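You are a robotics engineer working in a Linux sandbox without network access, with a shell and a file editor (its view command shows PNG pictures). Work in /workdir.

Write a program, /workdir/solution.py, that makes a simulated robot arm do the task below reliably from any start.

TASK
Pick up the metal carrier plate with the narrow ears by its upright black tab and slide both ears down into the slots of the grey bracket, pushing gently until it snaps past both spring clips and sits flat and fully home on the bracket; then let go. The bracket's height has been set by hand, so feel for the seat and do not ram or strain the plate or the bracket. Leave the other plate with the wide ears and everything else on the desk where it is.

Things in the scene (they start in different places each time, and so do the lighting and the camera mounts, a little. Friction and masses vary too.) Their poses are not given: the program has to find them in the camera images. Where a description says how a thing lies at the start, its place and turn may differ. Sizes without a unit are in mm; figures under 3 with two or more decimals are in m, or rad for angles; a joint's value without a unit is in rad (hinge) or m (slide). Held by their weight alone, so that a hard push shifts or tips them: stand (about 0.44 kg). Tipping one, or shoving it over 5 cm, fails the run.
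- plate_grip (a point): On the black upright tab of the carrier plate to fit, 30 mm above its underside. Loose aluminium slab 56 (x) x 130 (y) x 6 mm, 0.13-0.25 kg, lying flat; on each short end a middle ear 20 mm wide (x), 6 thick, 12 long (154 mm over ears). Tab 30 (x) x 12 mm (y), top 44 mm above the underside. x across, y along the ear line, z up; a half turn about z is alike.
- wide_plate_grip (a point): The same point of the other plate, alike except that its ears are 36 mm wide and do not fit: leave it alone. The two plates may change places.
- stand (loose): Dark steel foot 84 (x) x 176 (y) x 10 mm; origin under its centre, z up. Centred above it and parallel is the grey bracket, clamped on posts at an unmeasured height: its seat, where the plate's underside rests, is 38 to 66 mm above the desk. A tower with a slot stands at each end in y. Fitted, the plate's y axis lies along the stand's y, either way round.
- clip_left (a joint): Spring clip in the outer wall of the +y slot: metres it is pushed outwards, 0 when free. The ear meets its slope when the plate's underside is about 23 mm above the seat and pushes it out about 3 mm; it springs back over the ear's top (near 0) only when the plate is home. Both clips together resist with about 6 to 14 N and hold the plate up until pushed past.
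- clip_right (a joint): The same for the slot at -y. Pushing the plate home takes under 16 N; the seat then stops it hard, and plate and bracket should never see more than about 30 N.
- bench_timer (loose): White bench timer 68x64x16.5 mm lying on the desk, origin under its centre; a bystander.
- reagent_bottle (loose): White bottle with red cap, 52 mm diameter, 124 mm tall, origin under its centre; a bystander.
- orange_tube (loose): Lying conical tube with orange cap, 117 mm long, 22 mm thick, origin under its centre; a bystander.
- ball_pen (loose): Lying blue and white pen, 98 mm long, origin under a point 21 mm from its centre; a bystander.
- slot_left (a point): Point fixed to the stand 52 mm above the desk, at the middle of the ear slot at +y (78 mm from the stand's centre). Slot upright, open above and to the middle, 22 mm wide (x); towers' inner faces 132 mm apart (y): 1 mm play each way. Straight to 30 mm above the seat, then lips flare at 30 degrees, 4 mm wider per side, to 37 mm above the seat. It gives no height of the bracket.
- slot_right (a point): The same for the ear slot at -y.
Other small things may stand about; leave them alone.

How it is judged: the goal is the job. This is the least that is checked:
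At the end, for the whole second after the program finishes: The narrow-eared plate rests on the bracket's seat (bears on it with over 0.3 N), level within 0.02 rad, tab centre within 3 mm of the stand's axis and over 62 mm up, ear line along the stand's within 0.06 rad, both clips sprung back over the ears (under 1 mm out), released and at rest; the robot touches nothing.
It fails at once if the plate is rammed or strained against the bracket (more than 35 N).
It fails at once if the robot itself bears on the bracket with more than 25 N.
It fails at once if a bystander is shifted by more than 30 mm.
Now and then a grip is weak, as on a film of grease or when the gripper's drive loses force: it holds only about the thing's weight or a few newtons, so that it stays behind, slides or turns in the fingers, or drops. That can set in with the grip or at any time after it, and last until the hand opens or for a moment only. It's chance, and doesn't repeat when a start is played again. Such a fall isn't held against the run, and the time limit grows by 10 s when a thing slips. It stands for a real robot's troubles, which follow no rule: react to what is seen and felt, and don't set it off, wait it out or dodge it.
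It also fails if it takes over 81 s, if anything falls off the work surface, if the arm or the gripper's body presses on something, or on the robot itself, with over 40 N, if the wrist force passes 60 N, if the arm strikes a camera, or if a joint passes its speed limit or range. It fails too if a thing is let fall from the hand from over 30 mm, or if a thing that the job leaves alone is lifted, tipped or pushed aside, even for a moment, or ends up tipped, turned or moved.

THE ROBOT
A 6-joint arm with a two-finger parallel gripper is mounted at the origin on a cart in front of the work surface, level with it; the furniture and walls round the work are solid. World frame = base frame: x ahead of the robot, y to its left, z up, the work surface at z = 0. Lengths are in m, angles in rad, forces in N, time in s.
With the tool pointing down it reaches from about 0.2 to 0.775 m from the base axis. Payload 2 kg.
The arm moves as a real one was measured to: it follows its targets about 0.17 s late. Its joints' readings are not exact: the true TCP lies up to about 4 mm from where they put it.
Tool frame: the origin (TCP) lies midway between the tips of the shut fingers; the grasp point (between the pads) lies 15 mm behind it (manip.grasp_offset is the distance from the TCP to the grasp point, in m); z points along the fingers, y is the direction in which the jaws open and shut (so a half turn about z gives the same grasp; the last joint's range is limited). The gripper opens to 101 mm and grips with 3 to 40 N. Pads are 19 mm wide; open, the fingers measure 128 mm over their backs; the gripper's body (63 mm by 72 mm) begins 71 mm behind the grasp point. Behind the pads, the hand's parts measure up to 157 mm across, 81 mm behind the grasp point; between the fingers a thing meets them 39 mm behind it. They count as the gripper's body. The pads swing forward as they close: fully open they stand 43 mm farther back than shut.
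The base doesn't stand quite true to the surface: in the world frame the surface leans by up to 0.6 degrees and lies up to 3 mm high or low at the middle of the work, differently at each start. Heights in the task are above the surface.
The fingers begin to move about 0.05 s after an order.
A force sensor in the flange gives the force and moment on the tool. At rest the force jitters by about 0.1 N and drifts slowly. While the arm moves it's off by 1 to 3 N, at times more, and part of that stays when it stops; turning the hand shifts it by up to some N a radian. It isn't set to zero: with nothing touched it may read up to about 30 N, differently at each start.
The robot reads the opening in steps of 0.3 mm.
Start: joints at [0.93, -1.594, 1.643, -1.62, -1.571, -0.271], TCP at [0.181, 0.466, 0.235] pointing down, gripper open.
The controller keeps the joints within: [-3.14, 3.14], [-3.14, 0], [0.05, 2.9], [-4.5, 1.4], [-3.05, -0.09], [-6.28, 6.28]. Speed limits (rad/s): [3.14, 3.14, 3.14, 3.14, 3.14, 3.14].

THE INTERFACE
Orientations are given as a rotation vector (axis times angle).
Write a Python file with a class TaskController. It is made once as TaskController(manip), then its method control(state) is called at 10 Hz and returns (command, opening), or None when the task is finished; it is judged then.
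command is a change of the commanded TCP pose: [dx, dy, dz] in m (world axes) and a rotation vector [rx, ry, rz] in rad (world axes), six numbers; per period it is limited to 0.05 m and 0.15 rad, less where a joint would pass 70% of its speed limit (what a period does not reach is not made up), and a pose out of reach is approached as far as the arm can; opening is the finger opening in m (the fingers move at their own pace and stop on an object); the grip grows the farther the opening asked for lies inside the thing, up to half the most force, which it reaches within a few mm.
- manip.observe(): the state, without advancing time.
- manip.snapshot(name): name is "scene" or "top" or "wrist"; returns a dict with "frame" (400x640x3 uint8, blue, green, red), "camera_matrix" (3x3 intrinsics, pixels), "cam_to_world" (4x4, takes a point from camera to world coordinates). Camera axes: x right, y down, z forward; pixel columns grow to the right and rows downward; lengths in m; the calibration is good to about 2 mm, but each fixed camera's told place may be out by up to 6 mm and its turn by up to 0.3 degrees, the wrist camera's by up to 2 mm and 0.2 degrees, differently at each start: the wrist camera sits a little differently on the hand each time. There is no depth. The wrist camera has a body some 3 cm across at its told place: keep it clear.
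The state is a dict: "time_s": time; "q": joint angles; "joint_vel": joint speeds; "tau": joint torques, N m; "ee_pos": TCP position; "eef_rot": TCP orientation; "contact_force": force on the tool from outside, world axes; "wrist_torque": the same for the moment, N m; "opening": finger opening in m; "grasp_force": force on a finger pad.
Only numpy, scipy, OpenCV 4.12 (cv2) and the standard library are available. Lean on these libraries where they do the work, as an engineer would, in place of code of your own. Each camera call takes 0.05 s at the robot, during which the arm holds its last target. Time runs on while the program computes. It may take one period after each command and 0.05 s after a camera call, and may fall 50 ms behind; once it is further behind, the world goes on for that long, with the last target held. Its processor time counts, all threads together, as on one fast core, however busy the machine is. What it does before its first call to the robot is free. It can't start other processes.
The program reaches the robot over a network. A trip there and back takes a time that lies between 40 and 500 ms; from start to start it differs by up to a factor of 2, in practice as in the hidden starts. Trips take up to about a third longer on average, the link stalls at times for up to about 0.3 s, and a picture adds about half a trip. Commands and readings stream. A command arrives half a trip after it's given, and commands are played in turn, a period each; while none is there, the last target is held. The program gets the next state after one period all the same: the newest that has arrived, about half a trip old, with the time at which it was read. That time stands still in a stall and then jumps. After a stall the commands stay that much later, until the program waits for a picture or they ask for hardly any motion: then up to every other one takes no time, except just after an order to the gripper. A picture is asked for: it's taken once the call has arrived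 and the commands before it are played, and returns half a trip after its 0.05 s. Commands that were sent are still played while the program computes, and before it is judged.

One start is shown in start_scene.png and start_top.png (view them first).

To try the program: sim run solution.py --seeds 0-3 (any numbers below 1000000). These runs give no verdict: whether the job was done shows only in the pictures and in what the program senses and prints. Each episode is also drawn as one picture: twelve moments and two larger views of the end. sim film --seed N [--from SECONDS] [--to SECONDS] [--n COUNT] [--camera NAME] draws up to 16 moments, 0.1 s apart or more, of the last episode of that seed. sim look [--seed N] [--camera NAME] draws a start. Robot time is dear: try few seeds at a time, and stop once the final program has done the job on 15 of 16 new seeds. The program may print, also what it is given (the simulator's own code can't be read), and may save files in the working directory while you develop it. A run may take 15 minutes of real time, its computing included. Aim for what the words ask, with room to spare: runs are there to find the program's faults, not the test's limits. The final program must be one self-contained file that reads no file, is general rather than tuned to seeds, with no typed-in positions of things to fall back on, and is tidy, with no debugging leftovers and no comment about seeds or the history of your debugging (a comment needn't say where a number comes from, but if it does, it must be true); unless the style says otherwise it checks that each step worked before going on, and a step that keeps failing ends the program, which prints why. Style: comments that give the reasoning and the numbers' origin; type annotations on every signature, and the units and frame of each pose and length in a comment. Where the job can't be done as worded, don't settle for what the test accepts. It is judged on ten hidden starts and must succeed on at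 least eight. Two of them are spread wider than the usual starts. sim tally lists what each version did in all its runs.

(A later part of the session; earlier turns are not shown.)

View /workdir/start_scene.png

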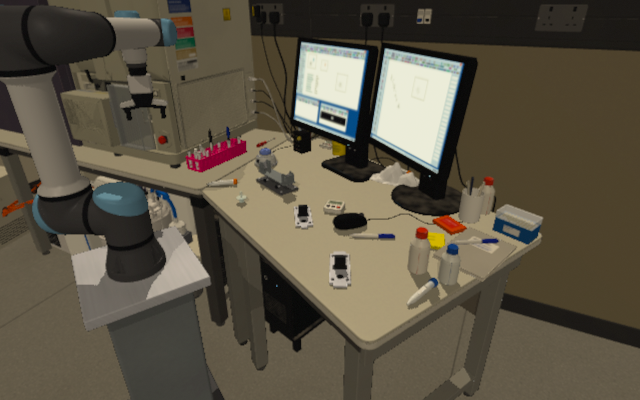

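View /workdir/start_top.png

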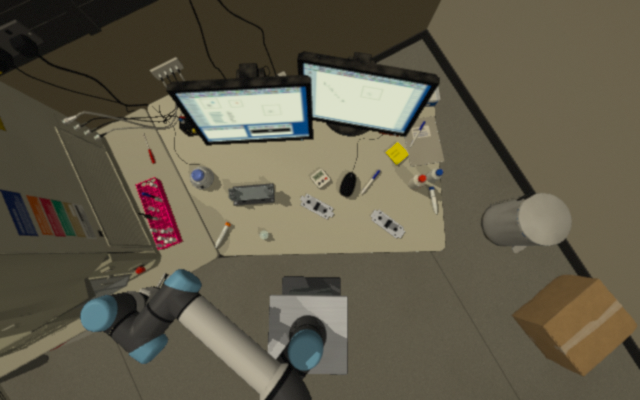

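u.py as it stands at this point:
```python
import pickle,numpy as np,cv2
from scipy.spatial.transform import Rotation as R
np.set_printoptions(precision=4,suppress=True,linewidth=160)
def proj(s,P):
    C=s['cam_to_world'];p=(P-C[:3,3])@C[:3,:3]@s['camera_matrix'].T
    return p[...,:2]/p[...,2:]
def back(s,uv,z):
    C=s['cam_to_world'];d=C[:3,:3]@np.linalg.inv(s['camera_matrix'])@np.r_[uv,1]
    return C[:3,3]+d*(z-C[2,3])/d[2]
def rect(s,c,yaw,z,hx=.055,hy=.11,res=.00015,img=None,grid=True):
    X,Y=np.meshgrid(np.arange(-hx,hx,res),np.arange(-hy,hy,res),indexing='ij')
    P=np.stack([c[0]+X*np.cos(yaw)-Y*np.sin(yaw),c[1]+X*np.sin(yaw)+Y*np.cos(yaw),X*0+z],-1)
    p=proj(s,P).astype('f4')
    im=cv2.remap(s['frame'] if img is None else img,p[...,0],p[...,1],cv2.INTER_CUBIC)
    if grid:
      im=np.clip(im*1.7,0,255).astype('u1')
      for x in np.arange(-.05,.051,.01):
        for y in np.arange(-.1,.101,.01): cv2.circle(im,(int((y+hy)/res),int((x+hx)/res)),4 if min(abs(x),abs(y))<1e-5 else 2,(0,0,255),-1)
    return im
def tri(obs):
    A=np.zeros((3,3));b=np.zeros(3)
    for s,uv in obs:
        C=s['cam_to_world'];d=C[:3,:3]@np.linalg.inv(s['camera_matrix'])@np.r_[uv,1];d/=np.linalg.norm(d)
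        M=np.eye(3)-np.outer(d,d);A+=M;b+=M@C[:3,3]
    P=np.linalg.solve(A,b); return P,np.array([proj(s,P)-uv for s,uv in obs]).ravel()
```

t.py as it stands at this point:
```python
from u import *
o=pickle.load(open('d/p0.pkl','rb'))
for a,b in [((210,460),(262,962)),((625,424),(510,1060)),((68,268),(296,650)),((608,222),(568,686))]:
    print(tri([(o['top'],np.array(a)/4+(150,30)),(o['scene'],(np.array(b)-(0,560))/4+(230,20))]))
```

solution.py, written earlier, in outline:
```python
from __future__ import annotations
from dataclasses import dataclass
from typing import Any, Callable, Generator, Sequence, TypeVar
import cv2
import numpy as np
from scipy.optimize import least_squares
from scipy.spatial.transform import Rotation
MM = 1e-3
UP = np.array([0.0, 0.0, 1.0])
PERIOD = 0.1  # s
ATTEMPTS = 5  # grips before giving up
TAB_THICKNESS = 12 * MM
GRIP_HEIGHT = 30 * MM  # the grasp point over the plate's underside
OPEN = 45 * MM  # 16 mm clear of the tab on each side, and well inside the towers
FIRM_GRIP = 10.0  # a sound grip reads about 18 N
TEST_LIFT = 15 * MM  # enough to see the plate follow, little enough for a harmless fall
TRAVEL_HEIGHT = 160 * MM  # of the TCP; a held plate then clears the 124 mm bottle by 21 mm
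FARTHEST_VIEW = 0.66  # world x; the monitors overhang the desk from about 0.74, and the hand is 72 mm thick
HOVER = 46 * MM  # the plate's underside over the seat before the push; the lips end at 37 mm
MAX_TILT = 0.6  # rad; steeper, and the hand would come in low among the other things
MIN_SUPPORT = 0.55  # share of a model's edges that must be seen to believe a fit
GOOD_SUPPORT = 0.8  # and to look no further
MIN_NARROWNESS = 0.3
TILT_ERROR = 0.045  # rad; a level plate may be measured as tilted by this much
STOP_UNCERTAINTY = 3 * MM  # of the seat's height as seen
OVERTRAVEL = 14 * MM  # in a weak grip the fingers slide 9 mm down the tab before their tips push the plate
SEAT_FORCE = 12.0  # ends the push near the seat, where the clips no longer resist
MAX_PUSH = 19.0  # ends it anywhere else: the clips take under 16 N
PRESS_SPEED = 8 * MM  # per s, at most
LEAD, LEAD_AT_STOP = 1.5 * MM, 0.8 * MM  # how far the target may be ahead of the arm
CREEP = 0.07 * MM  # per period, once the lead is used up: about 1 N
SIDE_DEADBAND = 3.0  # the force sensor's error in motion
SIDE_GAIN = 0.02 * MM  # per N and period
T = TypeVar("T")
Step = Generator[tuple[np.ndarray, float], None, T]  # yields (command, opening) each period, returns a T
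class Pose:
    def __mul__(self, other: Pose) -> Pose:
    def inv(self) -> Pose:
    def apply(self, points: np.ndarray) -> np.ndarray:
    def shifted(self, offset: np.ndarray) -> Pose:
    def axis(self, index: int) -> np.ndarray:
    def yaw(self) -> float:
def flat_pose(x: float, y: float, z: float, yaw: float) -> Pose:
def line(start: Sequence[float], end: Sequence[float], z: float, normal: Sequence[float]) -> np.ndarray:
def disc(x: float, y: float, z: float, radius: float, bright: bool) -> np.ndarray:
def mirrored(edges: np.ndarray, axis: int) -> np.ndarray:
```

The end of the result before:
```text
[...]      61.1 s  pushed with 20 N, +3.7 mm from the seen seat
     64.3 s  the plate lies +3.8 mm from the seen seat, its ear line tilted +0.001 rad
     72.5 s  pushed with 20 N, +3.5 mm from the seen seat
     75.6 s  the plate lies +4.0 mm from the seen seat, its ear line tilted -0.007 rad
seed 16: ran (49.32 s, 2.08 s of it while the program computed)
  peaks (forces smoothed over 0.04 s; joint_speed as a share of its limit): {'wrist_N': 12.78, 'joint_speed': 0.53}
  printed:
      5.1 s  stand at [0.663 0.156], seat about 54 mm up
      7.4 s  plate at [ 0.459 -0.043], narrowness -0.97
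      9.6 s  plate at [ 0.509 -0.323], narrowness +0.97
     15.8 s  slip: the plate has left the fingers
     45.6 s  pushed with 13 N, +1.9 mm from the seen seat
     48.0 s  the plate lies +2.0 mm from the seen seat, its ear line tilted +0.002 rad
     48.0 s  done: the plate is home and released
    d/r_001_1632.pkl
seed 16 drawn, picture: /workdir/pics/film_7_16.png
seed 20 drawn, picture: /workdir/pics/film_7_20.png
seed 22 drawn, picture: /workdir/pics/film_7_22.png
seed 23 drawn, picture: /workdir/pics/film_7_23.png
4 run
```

```bash
cd /workdir; cat > an.py <<'E'
import sys
from u import *
from solution import *
import solution
def pr(q): return (q.pos*1000).round(2),np.degrees(q.rot.as_euler('xyz')).round(2)
def load(f): return pickle.load(open(f,'rb'))
def plot(f):
    sh,log,(sp,sy,h)=load(f); im=np.full((400,900,3),255,'u1');Rz=R.from_euler('z',-sy)
    L=[l for l in log if 'press' in l[3] and 'move' not in l[3]]
    if not L: return im
    f0=np.mean([l[0]['contact_force'] for l in L[1:5]],0);t0=np.mean([l[0]['wrist_torque'] for l in L[1:5]],0)
    z=np.array([l[0]['ee_pos'][2] for l in L])-sp[2]-h-.015
    F=Rz.apply(np.array([l[0]['contact_force'] for l in L])-f0);M=Rz.apply(np.array([l[0]['wrist_torque'] for l in L])-t0)
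    X=(48-z*1000)*15
    for v in range(-10,30,5): cv2.line(im,(0,280-v*10),(900,280-v*10),(200,)*3 if v else (0,0,0))
    for v in range(-10,50,5): cv2.line(im,((48-v)*15,0),((48-v)*15,400),(200,)*3 if v else (0,0,0))
    for y,c in ((F[:,0],(0,0,255)),(F[:,1],(0,160,0)),(M[:,0]*10,(200,0,200)),(F[:,2],(255,0,0))): cv2.polylines(im,[np.c_[X,280-y*10].astype('i4')],False,c,1,cv2.LINE_AA)
    cv2.putText(im,f+' %.1fs'%(len(L)/10),(5,20),0,.6,(0,0,0))
    return im
if __name__=='__main__':
    ims=[plot(f) for f in sys.argv[1:]]
    if len(ims)%2: ims.append(ims[0]*0)
    cv2.imwrite('m.png',np.vstack([np.hstack(ims[i:i+2]) for i in range(0,len(ims),2)]))
E
python3 an.py d/r_*; cat > t.py <<'E'
from an import *
import glob
ims=[]
for f in sorted(glob.glob('d/r_*')):
    sh,log,(sp,sy,h)=load(f); g=flat_pose(*sp,sy); print(f,[s['who'] for s in sh])
    P=[Picture(s) for s in sh]
    for v in ([1],[2],[1,2]):
        s,q,hh=fit_stand([P[i] for i in v],g);print(v,round(s,2),*pr(q),round(hh*1000,1),round((hh+q.pos[2])*1000,1))
    for s,p in zip(sh,P):
        if s['who']=='aim':
            s_,q,hh=fit_stand([p],g);print('aim',round(s_,2),*pr(q),round(hh*1000,1),round((hh+q.pos[2])*1000,1))
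    print('plate',*pr(fit_plate(P[-1],g.shifted(UP*h),.1)[1]))
    for i in (1,2,-2,-1): ims.append(cv2.resize(np.clip(sh[i]['frame'][40:240,160:480]*1.4,0,255).astype('u1'),None,fx=2.8,fy=2.8,interpolation=cv2.INTER_CUBIC))
cv2.imwrite('m2.png',np.vstack([np.hstack(ims[i:i+2]) for i in range(0,len(ims),2)]))
E
python3 t.py
```

View /workdir/m.png

View /workdir/m2.png

```text
d/r_000_1630.pkl ['run', 'measure_stand', 'measure_stand', 'choose_plate', 'pick', 'lift', 'aim', 'aim', 'let_go_and_look']
[1] 0.91 [444.28  79.59   0.18] [-0.    0.    6.84] 57.2 57.4
[2] 1.0 [444.92  79.22  -0.07] [-0.   -0.    6.92] 50.2 50.1
[1, 2] 0.94 [444.5   79.43   1.11] [-0.    0.    6.89] 50.4 51.5
aim 1.0 [444.64  79.23   0.35] [-0.  -0.   6.9] 48.9 49.2
aim 0.99 [445.08  79.33   0.01] [-0.   -0.    6.88] 50.0 50.0
plate [444.97  79.24  51.62] [-0.03  0.29  7.  ]
d/r_001_1632.pkl ['run', 'measure_stand', 'measure_stand', 'choose_plate', 'choose_plate', 'pick', 'lift', 'let_go_and_look', 'pick', 'lift', 'aim', 'aim', 'let_go_and_look']
[1] 0.92 [663.15 155.97   4.92] [-0.    0.   -7.18] 54.1 59.0
[2] 0.93 [663.19 156.07   4.82] [-0.    0.   -7.25] 54.5 59.3
[1, 2] 0.92 [663.15 156.02   4.92] [-0.    0.   -7.22] 54.3 59.2
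aim 0.94 [663.12 156.01   4.8 ] [-0.    0.   -7.31] 52.1 56.9
aim 0.78 [663.52 156.16   4.44] [ 0.   -0.   -7.23] 51.0 55.4
plate [663.91 156.04  61.22] [ 0.09 -0.81 -7.02]
```

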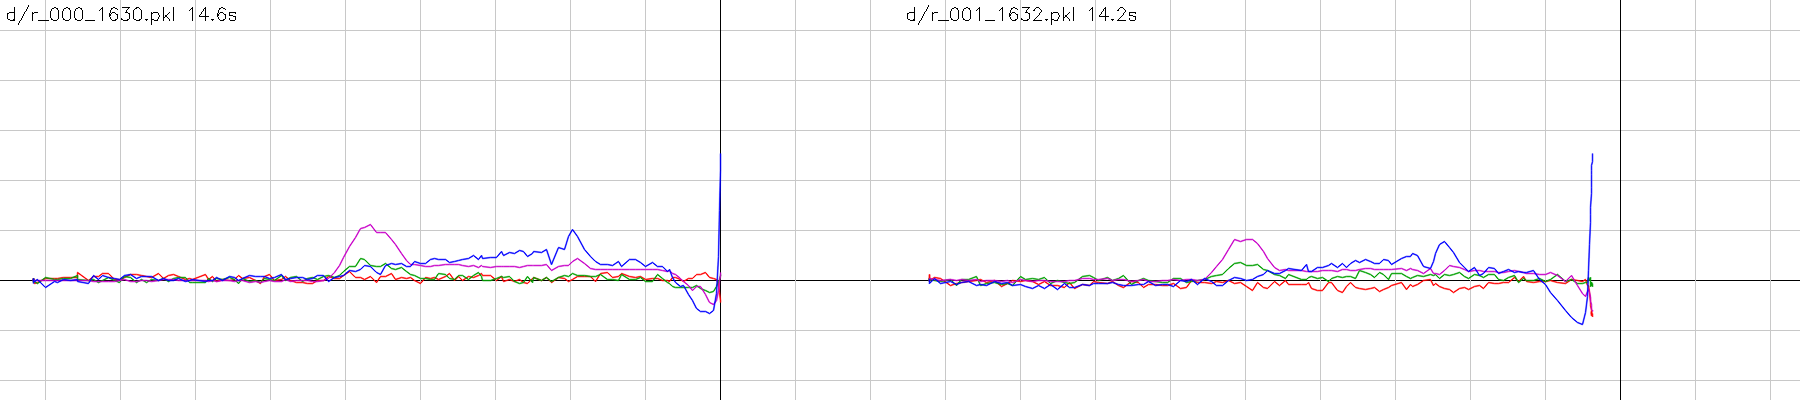

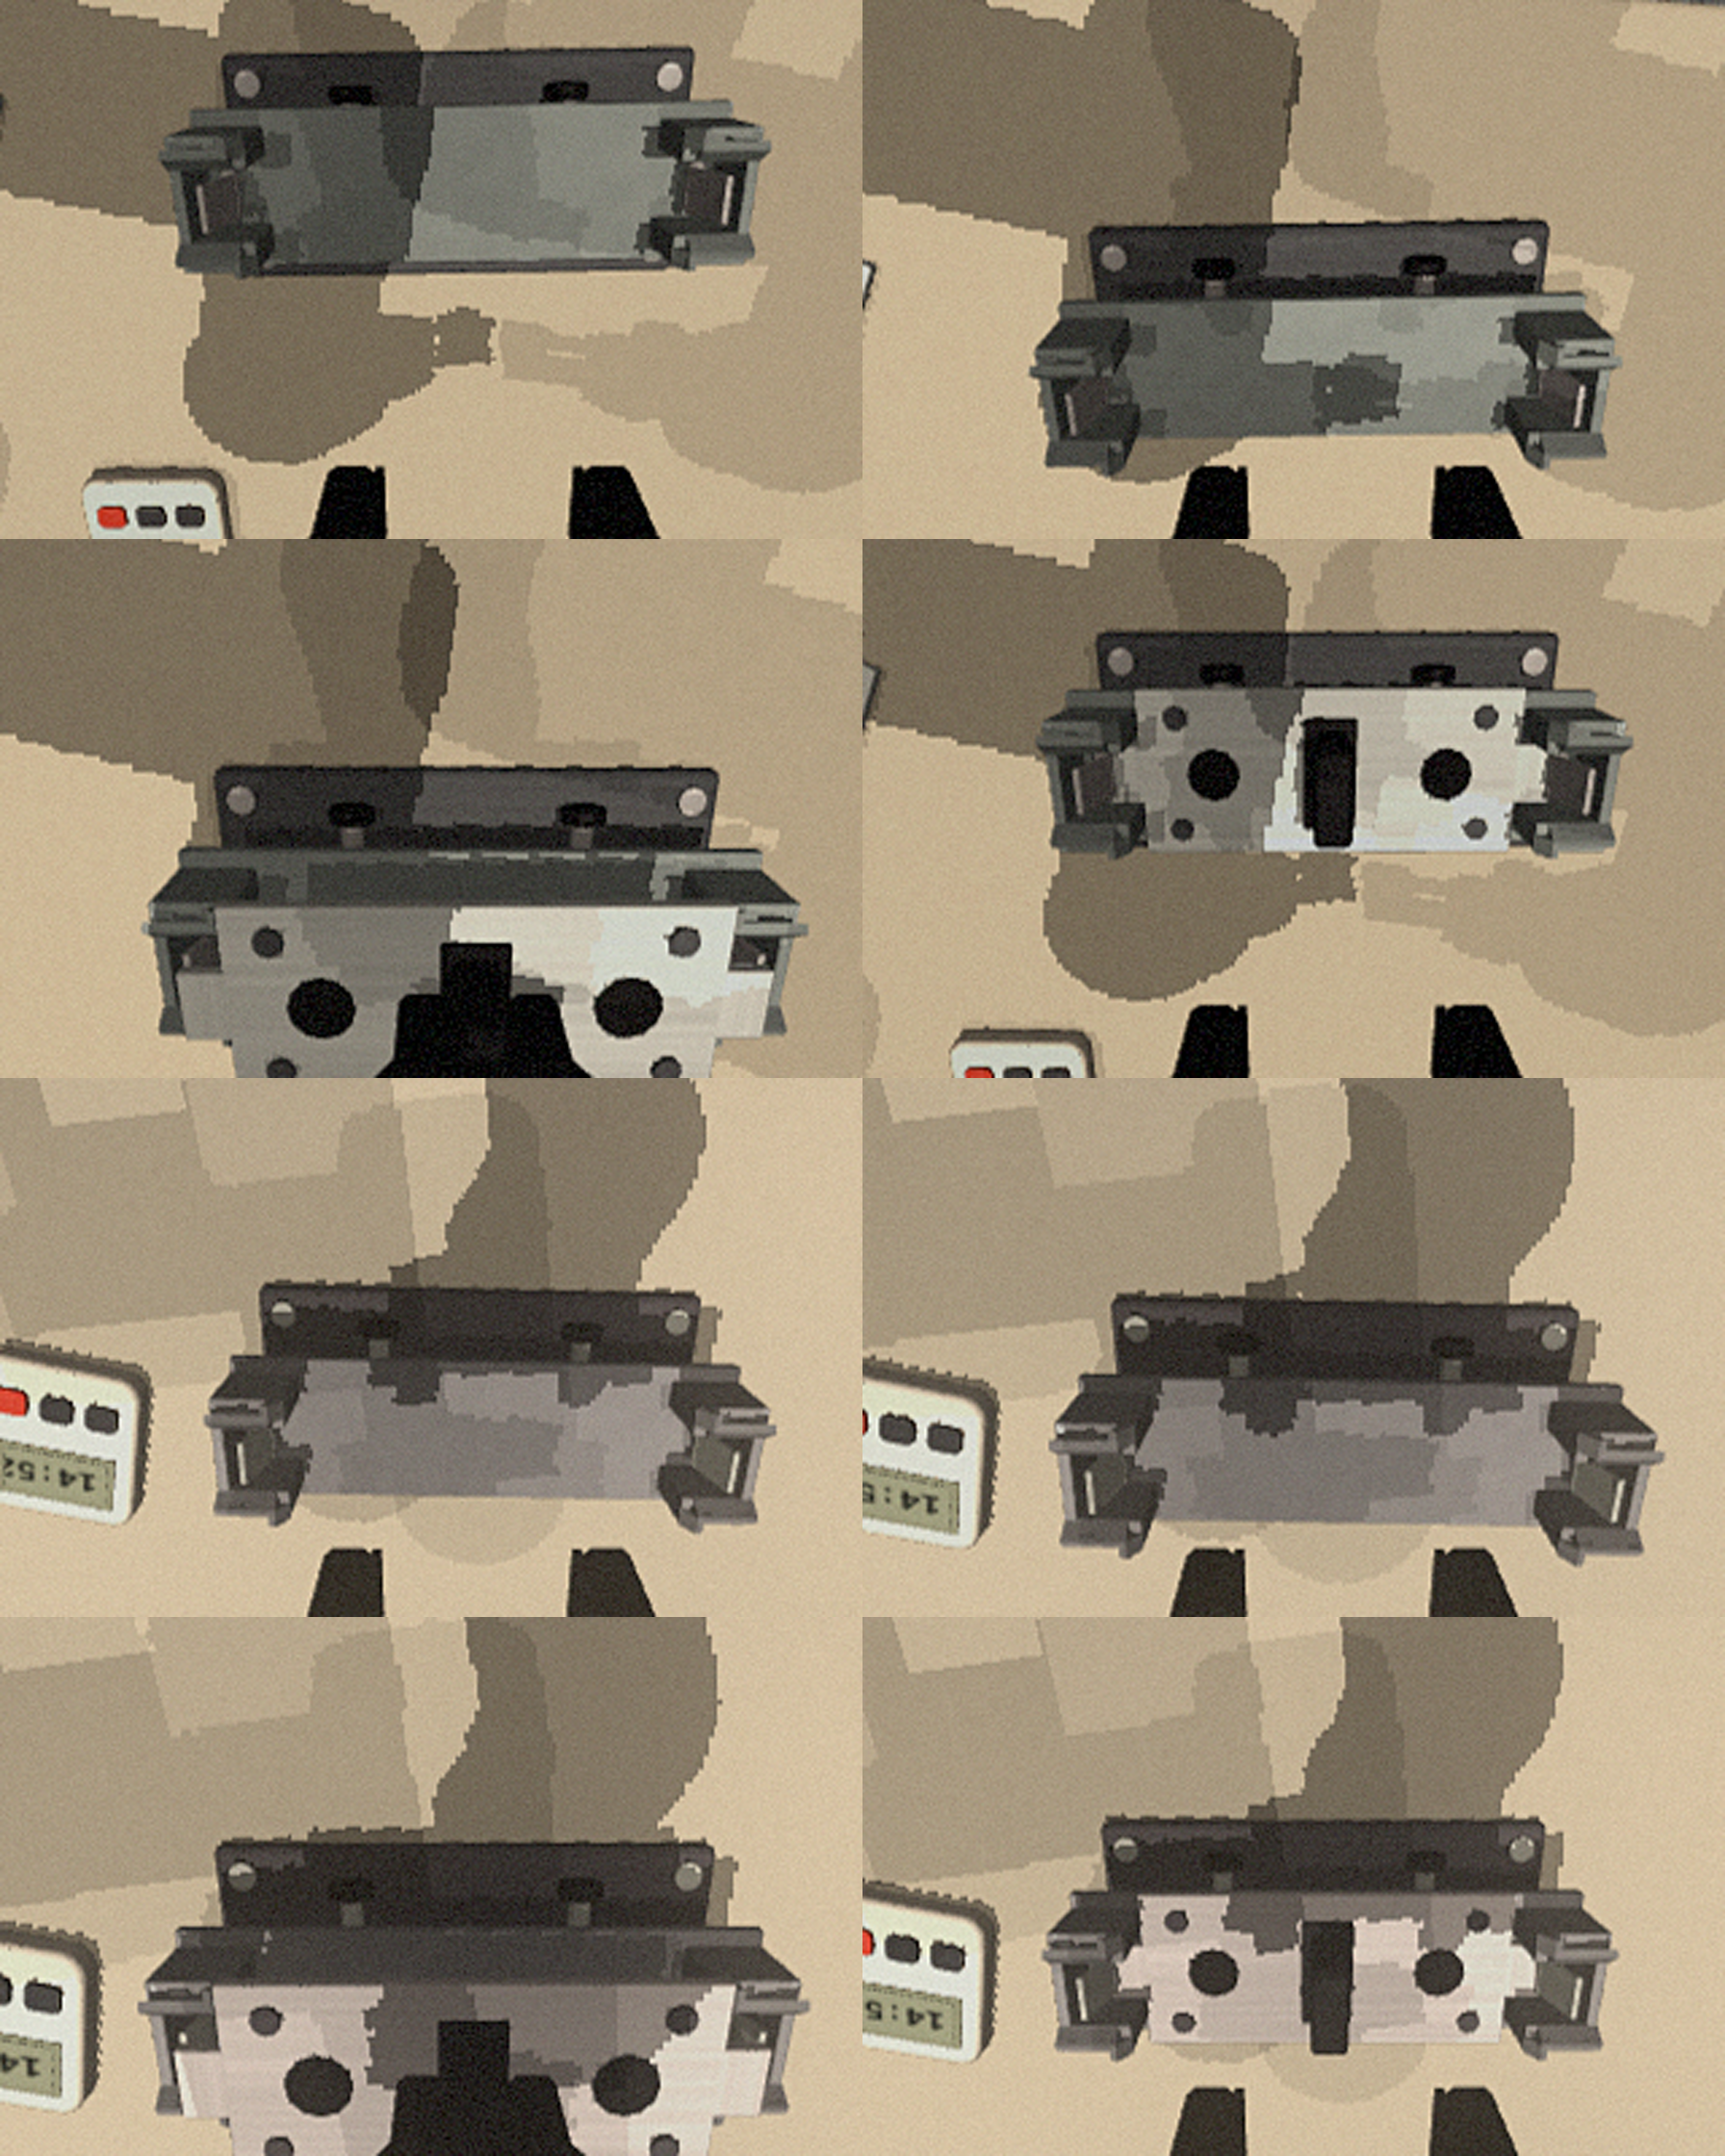

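```bash
cd /workdir; cat > t.py <<'E'
from an import *
import glob
sh,_=pickle.load(open('d/p1.pkl','rb'))
P=[Picture(s) for s in sh]
red=lambda p: cv2.GaussianBlur(p.frame[...,2],(0,0),.6)
g=flat_pose(.5597,.2348,.0497,np.radians(20.35))
views=[(P[i],red(P[i])) for i in (0,1,2,3)]
def free(E,g,views,ax):
    sp=np.full(3,1e-9);sp[ax]=.01
    return fit_edges(views,lambda p:[(E,g*Pose(p,Rotation.identity()))],sp)*1000
for s in (1,-1):
  print('wall',free(line((-9,s*88),(9,s*88),30,(0,s)),g,views,[1,2]),'end',free(line((-24.5,s*90),(-22.5,s*90),0,(0,s)),g,views,[1,2]))
ims=[rect(sh[1],g.pos,g.yaw,g.pos[2]+.03,hx=.04)]
for f,z in zip(sorted(glob.glob('d/r_*')),(.0516,.0612)):
    sh,log,(sp,sy,h)=load(f); g=flat_pose(*sp[:2],z,sy)
    for i in (1,2,-2,-1):
        p=Picture(sh[i]);v=[(p,red(p))]
        print(i,'wall',[free(line((-9,s*88),(9,s*88),30,(0,s)),g,v,[1])[1].round(2) for s in (1,-1)],'end',[free(line((-24.5,s*90),(-22.5,s*90),0,(0,s)),g,v,[1])[1].round(2) for s in (1,-1)])
    ims.append(rect(sh[2],g.pos,g.yaw,g.pos[2]+.03,hx=.04))
cv2.imwrite('m.png',np.vstack(ims))
E
python3 t.py
```

View /workdir/m.png

```text
wall [  0.       5.9361 -10.9801] end [-0.     -0.0094  0.2509]
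wall [ -0.      -2.7073 -11.9335] end [0.     0.5021 1.3544]
1 wall [np.float64(-0.96), np.float64(2.31)] end [np.float64(0.61), np.float64(0.35)]
2 wall [np.float64(-1.49), np.float64(-1.94)] end [np.float64(-0.08), np.float64(0.22)]
-2 wall [np.float64(-1.35), np.float64(-1.66)] end [np.float64(0.08), np.float64(0.25)]
-1 wall [np.float64(-1.32), np.float64(-1.64)] end [np.float64(0.21), np.float64(-0.06)]
1 wall [np.float64(-1.66), np.float64(1.65)] end [np.float64(-0.15), np.float64(-0.05)]
2 wall [np.float64(-1.52), np.float64(1.77)] end [np.float64(-0.07), np.float64(0.07)]
-2 wall [np.float64(-1.17), np.float64(1.78)] end [np.float64(-0.06), np.float64(0.14)]
-1 wall [np.float64(-1.62), np.float64(1.64)] end [np.float64(-0.41), np.float64(-0.18)]
```

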